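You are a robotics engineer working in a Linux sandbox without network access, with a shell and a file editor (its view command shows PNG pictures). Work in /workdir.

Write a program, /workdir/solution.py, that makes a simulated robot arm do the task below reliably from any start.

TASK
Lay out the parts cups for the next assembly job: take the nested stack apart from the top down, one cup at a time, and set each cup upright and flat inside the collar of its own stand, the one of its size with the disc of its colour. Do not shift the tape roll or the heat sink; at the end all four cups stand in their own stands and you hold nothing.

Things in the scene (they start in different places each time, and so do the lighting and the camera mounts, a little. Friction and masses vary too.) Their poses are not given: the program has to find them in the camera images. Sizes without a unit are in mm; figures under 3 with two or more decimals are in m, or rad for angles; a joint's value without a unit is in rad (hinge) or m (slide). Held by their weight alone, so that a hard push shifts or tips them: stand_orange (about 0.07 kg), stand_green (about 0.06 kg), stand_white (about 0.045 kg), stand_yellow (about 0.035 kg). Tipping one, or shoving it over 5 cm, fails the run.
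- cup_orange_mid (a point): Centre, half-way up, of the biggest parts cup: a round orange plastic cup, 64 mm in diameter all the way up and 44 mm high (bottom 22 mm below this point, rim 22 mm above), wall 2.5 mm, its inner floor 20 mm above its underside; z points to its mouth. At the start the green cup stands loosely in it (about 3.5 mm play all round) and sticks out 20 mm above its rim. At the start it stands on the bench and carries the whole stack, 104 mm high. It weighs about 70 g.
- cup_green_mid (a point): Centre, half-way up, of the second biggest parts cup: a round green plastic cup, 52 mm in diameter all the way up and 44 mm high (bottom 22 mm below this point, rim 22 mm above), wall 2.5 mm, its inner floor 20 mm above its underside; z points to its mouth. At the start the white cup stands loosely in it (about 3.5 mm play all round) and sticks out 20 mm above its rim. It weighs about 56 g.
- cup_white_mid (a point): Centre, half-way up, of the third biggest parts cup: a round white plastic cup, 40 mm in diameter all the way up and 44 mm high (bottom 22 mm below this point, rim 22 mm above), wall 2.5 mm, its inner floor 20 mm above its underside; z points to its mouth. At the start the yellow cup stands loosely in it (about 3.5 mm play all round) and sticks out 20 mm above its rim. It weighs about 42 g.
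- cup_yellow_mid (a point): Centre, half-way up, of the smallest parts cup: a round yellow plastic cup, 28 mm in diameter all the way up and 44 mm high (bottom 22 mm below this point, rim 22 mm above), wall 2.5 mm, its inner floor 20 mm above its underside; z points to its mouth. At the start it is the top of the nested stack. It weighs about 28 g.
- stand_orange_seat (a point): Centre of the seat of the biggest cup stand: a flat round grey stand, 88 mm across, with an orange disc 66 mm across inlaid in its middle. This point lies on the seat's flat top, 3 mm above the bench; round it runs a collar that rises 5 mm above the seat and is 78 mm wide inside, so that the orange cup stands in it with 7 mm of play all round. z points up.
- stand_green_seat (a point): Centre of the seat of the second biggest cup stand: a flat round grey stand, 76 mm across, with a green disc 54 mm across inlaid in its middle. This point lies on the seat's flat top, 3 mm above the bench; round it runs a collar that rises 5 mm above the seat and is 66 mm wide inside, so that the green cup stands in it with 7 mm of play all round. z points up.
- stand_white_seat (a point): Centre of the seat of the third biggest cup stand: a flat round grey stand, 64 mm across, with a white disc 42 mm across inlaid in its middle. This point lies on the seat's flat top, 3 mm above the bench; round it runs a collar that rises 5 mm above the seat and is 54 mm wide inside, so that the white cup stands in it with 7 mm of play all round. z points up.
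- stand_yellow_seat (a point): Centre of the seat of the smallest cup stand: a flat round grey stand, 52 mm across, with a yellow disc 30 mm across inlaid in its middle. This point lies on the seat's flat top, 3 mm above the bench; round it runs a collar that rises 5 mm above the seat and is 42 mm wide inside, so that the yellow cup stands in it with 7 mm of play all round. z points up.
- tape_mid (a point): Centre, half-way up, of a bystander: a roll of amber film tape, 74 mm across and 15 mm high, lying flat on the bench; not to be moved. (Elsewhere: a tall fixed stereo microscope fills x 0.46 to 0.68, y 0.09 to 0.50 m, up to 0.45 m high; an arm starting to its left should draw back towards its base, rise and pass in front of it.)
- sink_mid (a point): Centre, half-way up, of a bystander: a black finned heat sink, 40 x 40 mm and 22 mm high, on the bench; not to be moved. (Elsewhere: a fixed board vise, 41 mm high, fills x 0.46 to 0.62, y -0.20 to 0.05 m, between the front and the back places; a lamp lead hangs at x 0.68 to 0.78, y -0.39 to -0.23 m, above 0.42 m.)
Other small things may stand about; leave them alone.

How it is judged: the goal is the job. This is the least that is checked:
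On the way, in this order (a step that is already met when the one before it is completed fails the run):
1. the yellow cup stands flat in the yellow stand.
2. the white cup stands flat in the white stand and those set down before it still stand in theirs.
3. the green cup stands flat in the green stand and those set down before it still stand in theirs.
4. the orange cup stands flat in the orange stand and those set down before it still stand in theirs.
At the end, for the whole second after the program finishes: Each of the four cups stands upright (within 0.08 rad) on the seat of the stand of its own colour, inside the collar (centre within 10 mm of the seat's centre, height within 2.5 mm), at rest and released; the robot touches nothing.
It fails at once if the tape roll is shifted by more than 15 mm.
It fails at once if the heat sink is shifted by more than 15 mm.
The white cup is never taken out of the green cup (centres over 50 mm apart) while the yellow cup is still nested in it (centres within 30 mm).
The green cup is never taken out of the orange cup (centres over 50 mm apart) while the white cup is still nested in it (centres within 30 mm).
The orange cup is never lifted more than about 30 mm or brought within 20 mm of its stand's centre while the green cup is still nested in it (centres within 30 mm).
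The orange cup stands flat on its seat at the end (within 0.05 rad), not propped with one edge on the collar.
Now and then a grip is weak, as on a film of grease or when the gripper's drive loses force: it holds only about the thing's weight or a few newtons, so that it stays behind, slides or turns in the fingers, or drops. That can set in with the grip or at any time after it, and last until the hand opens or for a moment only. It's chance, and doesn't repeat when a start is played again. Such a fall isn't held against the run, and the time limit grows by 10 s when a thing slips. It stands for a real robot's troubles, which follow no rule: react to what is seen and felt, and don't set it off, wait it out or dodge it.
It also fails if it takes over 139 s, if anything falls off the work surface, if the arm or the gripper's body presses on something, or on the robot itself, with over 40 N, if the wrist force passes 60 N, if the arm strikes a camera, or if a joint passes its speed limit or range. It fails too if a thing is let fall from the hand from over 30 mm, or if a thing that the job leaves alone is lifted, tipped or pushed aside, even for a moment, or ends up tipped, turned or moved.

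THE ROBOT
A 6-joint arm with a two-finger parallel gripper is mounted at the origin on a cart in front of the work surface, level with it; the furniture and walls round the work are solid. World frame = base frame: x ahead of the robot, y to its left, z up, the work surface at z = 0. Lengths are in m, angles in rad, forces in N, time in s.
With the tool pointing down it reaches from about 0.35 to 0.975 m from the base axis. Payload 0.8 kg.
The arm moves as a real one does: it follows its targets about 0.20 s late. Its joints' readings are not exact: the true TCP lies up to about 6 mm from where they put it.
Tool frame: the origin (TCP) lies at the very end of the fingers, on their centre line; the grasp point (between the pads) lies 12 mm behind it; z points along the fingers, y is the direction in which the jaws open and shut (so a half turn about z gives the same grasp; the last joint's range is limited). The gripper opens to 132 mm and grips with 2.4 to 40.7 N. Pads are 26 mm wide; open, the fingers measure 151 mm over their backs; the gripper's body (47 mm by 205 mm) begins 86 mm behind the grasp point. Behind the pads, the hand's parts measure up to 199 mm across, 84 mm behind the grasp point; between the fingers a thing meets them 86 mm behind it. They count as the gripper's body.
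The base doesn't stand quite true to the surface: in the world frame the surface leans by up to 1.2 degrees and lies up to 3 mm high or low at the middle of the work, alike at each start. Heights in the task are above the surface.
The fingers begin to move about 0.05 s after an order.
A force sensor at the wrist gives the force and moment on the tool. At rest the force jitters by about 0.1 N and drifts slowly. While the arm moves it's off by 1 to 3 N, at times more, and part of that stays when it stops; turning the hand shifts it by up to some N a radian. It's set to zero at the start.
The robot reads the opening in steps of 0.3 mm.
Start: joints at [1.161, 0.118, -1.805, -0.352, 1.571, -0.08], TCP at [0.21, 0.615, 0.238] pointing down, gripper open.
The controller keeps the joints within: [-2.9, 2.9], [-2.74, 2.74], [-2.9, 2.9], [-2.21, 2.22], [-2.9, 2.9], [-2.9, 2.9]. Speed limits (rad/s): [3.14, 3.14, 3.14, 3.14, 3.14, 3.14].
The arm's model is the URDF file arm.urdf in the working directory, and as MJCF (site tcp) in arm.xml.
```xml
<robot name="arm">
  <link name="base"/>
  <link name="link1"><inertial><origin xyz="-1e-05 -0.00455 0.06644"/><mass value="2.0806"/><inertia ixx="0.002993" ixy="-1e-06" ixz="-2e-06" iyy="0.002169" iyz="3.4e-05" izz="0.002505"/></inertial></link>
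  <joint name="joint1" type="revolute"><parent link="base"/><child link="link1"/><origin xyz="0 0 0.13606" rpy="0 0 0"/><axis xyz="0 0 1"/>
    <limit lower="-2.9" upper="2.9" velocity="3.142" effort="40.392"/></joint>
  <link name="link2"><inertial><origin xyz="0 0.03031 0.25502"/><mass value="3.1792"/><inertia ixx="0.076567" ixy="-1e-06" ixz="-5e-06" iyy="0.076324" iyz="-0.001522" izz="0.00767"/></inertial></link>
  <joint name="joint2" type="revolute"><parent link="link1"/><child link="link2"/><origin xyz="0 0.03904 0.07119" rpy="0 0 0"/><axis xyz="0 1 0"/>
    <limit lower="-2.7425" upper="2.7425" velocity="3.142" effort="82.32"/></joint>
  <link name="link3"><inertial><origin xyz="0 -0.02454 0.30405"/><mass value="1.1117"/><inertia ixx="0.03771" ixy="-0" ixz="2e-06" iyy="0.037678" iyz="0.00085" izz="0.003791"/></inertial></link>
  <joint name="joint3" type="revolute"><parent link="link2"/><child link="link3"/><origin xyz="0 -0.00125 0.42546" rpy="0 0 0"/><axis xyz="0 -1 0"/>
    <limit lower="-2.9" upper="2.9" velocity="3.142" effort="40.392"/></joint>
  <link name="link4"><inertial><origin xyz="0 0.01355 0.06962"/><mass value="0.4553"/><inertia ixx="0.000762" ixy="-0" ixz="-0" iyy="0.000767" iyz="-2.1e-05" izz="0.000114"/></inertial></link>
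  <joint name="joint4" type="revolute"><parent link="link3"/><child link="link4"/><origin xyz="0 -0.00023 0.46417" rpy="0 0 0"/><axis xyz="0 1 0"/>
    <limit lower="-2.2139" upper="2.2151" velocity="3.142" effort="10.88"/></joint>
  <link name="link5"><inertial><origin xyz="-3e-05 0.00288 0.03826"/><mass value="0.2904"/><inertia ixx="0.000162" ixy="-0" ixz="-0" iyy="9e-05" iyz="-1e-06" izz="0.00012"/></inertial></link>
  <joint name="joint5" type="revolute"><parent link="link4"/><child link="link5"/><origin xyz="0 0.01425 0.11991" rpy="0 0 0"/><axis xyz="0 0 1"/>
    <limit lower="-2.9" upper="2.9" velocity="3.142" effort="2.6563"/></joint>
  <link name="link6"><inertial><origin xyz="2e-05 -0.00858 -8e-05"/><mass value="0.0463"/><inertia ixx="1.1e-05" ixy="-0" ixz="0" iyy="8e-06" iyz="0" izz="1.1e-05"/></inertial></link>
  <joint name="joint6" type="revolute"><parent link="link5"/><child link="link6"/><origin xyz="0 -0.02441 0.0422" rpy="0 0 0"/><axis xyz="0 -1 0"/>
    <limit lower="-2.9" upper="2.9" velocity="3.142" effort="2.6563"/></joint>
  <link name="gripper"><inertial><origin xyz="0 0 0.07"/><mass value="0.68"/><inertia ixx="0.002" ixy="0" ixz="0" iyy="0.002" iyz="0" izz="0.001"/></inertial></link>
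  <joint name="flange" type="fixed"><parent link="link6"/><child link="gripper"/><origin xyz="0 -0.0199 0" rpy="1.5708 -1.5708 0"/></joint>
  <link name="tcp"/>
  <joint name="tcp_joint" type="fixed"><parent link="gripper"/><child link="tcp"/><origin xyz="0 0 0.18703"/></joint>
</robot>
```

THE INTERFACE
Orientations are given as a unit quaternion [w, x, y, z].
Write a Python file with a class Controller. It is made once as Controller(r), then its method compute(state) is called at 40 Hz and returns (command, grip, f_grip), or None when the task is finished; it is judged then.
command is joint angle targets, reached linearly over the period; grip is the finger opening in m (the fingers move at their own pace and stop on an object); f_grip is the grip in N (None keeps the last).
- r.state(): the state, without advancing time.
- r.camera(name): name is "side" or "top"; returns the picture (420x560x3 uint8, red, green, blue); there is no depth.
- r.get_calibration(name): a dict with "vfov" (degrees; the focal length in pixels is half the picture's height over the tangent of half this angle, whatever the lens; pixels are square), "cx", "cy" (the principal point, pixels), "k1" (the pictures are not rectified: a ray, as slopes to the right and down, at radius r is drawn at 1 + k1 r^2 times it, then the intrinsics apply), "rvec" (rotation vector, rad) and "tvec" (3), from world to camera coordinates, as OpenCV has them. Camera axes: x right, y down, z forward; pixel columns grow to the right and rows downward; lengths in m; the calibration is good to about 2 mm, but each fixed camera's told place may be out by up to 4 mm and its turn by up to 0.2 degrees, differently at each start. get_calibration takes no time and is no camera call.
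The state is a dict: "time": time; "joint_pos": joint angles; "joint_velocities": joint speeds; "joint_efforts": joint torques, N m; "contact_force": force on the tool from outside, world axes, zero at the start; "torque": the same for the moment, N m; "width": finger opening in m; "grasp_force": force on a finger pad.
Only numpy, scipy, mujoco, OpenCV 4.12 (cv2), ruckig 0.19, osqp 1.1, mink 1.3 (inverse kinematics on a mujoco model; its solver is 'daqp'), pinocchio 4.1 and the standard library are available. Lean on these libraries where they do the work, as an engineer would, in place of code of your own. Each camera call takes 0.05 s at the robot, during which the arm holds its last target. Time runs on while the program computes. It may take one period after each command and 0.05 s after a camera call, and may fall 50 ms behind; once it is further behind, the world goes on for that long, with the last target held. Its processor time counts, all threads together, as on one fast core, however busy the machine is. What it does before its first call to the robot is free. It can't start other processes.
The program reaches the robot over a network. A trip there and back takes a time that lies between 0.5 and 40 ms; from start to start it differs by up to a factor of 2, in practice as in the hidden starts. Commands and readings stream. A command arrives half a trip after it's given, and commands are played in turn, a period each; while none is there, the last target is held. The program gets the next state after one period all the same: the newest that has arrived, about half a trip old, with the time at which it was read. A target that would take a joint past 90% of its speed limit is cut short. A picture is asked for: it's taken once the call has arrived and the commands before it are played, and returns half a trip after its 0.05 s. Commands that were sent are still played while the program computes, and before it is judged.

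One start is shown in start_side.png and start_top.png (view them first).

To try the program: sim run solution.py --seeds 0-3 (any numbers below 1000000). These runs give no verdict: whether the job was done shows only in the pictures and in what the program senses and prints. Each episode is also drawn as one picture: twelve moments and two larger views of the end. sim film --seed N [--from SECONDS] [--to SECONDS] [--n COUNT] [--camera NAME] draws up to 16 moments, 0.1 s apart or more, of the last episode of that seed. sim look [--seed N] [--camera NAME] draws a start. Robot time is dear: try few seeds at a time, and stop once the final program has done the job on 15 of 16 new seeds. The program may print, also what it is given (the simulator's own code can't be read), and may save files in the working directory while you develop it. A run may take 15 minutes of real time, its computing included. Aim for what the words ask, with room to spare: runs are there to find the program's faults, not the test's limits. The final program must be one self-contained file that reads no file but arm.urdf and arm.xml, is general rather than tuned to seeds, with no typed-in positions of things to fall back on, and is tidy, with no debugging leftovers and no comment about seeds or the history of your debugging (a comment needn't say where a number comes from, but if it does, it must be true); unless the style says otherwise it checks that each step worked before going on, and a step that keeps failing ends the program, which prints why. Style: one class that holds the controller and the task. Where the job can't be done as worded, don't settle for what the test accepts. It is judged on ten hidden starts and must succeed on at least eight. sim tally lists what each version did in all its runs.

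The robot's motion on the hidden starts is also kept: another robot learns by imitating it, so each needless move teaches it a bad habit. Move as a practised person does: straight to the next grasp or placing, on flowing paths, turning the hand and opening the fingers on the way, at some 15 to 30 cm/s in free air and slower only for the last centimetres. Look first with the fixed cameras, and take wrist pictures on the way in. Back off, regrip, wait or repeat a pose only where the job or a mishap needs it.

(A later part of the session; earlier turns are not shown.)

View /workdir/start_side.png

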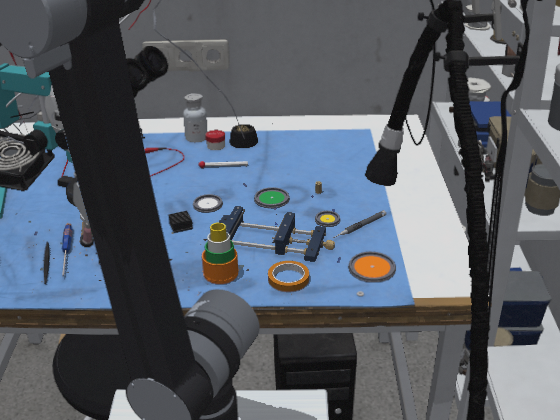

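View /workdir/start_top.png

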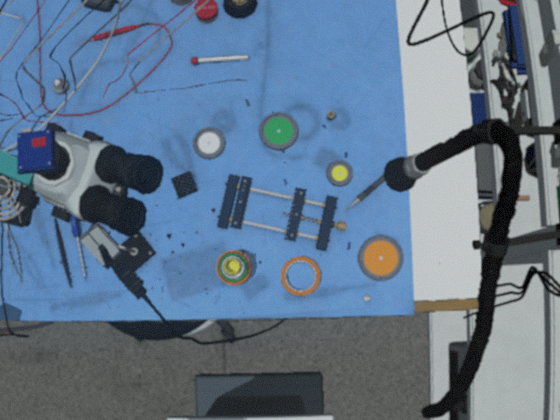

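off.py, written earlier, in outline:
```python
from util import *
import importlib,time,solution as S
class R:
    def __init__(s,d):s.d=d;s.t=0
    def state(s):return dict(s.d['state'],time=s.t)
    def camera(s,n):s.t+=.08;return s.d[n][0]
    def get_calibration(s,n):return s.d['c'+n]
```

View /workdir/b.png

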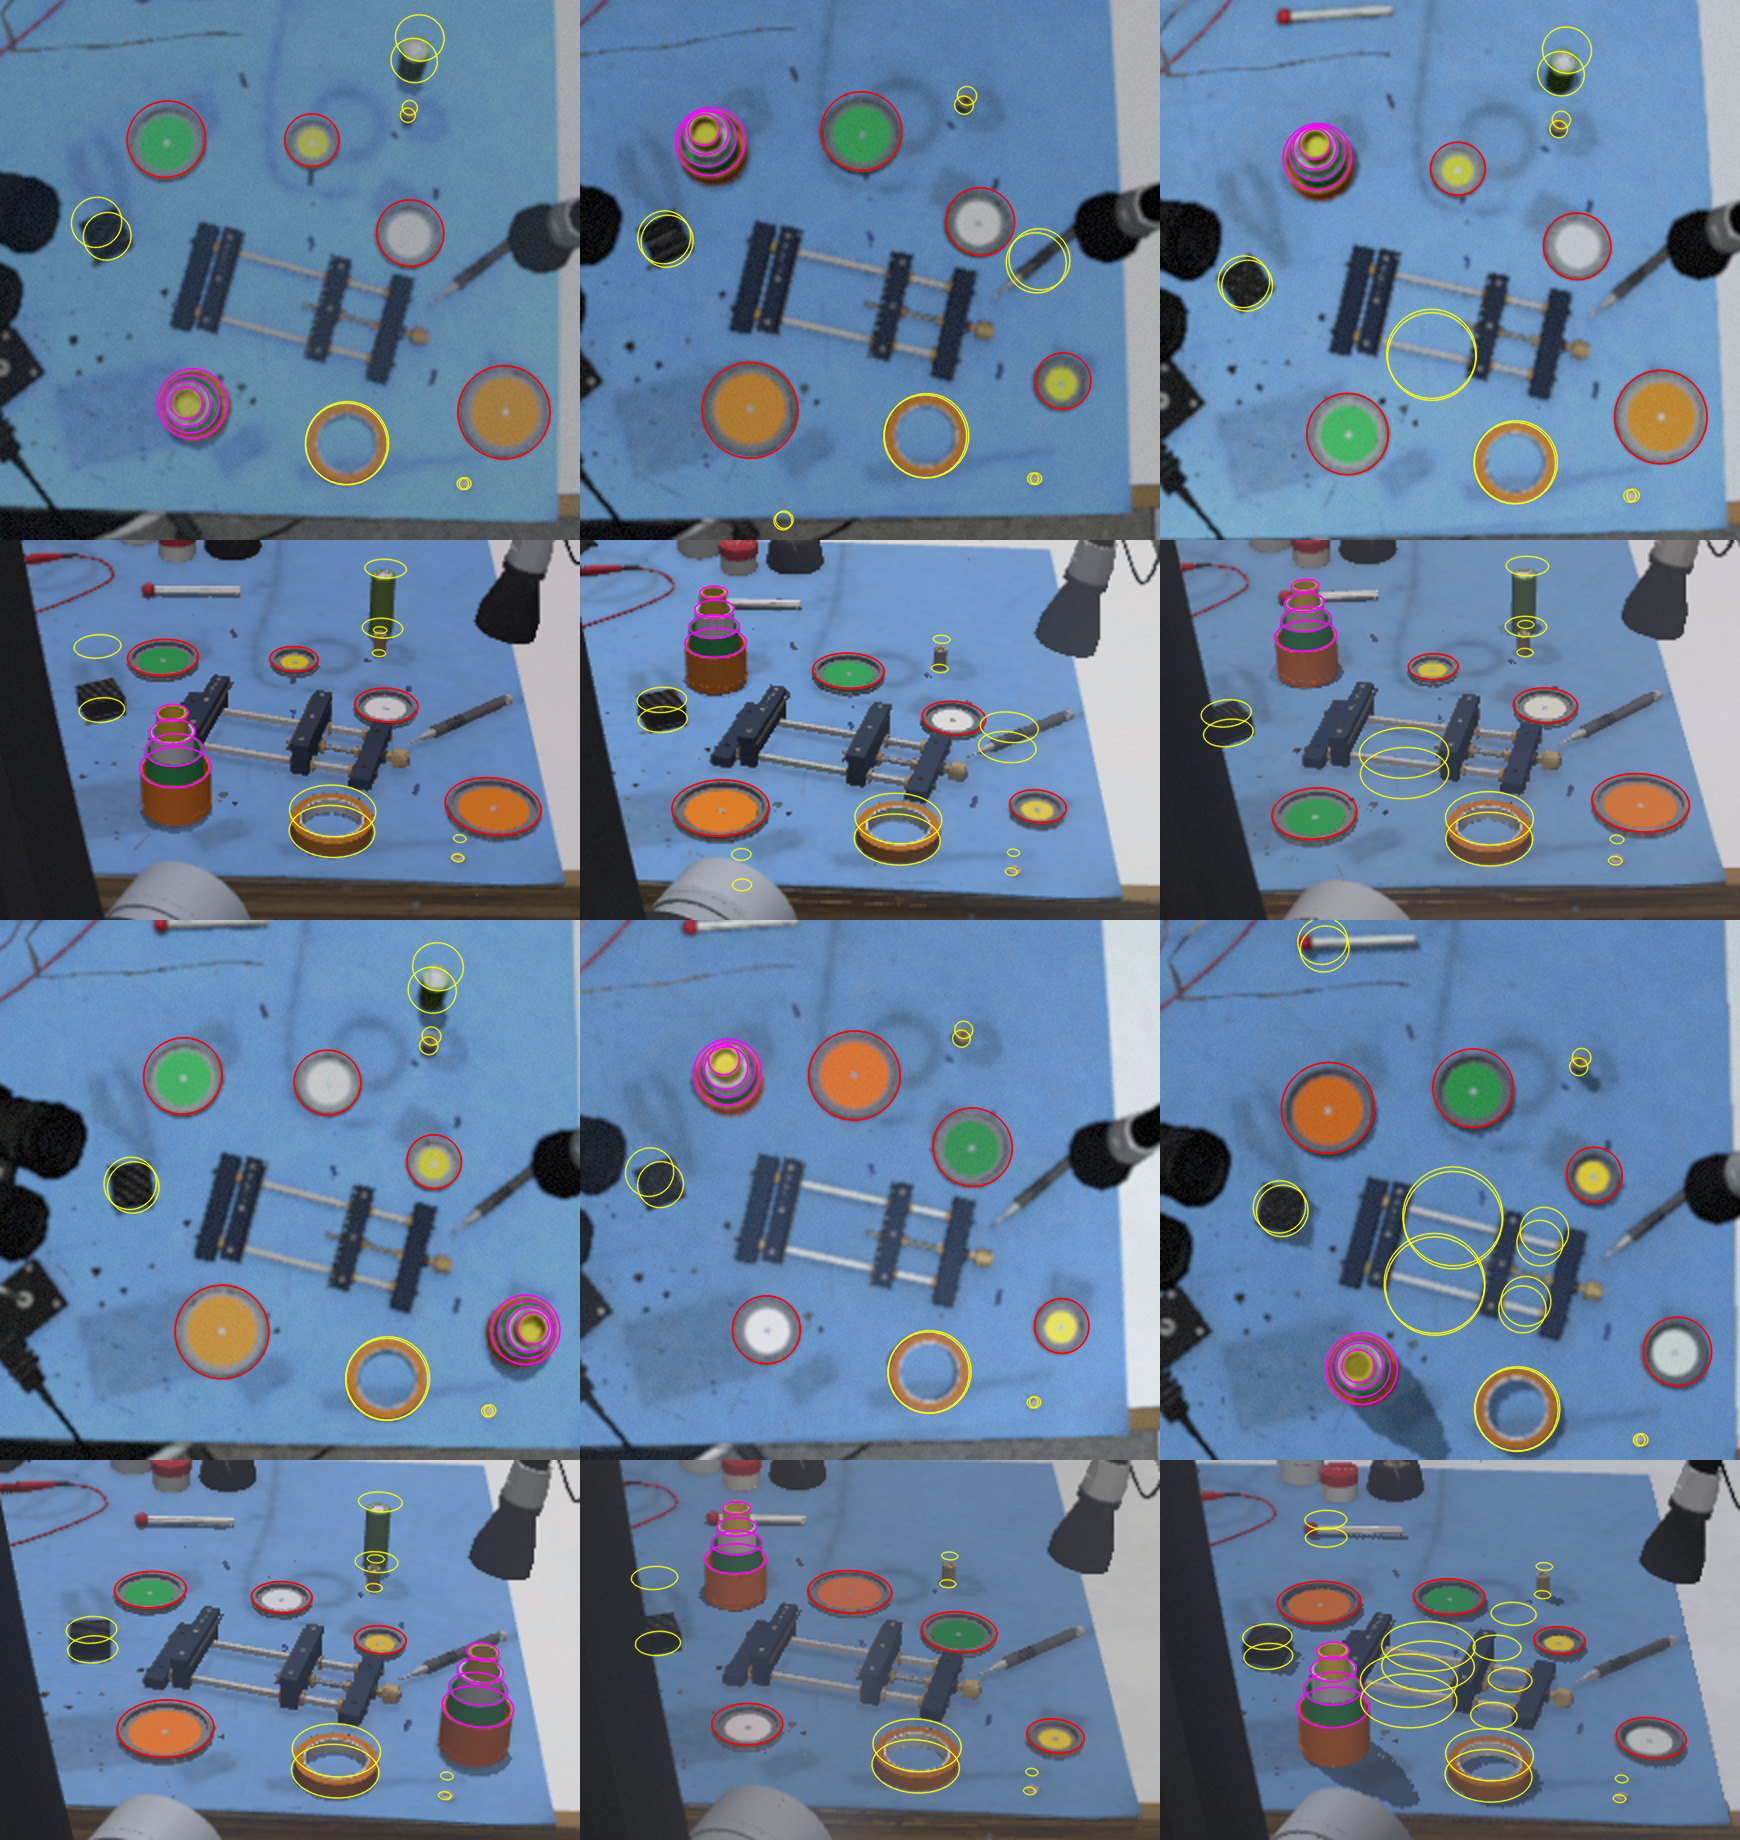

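```bash
cd /workdir; python - <<'E'
from off import *
res={}
for d in D:
    c=S.Controller(R(d));c.find_everything();top,side=c.first_views
    for vn,v in(('top',top),('side',side)):
        for n,r in S.RADIUS.items():
            for key,col,g,rr,h in(('stand','solid',c.seats[n]*[1,1,0],r+.012,.008),('disc '+n,n if n!='white' else 'bright',c.seats[n],r+.001,.0001),('cup '+n,n,c.cups[n][0]+[0,0,.022*(n!='orange')],r,.044-.022*(n!='orange'))):
                f=[(c.fit_upright([v],col,g,rr+dr,h,.003),dr) for dr in np.arange(-.003,.0021,.0005)]
                (p,q),dr=max(f,key=lambda x:x[0][1]);res.setdefault((vn,key),[]).append([dr*1e3,q,*(1e3*(p-g))[:2]])
for k,v in res.items():print(k,np.mean(v,0).round(2),np.std(v,0).round(2))
E
```

```text
('top', 'stand') [-2.22  0.82 -0.98  0.18] [0.34 0.11 1.41 0.94]
('top', 'disc yellow') [ 0.71  0.95 -1.06  0.07] [0.43 0.01 0.96 0.81]
('top', 'cup yellow') [ 0.46  0.9  -0.01  0.21] [0.32 0.05 0.33 0.43]
('top', 'disc white') [ 0.54  0.23 -0.2   0.65] [0.25 0.07 1.03 0.9 ]
('top', 'cup white') [0.79 0.74 0.49 0.31] [0.48 0.13 1.04 0.44]
('top', 'disc green') [ 0.88  0.94 -0.94  0.  ] [0.3  0.01 1.46 0.63]
('top', 'cup green') [-0.54  0.7  -0.5   0.16] [0.32 0.08 0.46 0.52]
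('top', 'disc orange') [0.71 0.95 0.2  0.07] [0.43 0.01 1.2  0.72]
('top', 'cup orange') [-0.54  0.71 -0.54  0.22] [0.25 0.09 0.33 0.41]
('side', 'stand') [-1.67  0.85 -0.47  0.11] [0.26 0.1  1.06 0.68]
('side', 'disc yellow') [ 0.67  0.96  1.09 -0.01] [0.24 0.01 1.08 0.81]
('side', 'cup yellow') [-0.12  0.92 -0.23 -0.16] [0.3  0.04 0.85 0.37]
('side', 'disc white') [0.5  0.33 1.7  0.5 ] [0.29 0.05 1.45 0.53]
('side', 'cup white') [ 0.04  0.68 -0.22 -0.1 ] [0.14 0.03 1.9  0.4 ]
('side', 'disc green') [0.67 0.97 1.51 0.17] [0.24 0.01 1.04 0.53]
('side', 'cup green') [-0.42  0.69  0.02 -0.03] [0.28 0.02 0.97 0.27]
('side', 'disc orange') [0.88 0.96 1.6  0.2 ] [0.3  0.01 1.04 0.6 ]
('side', 'cup orange') [-0.5   0.7   0.38 -0.16] [0.35 0.02 0.87 0.35]
```

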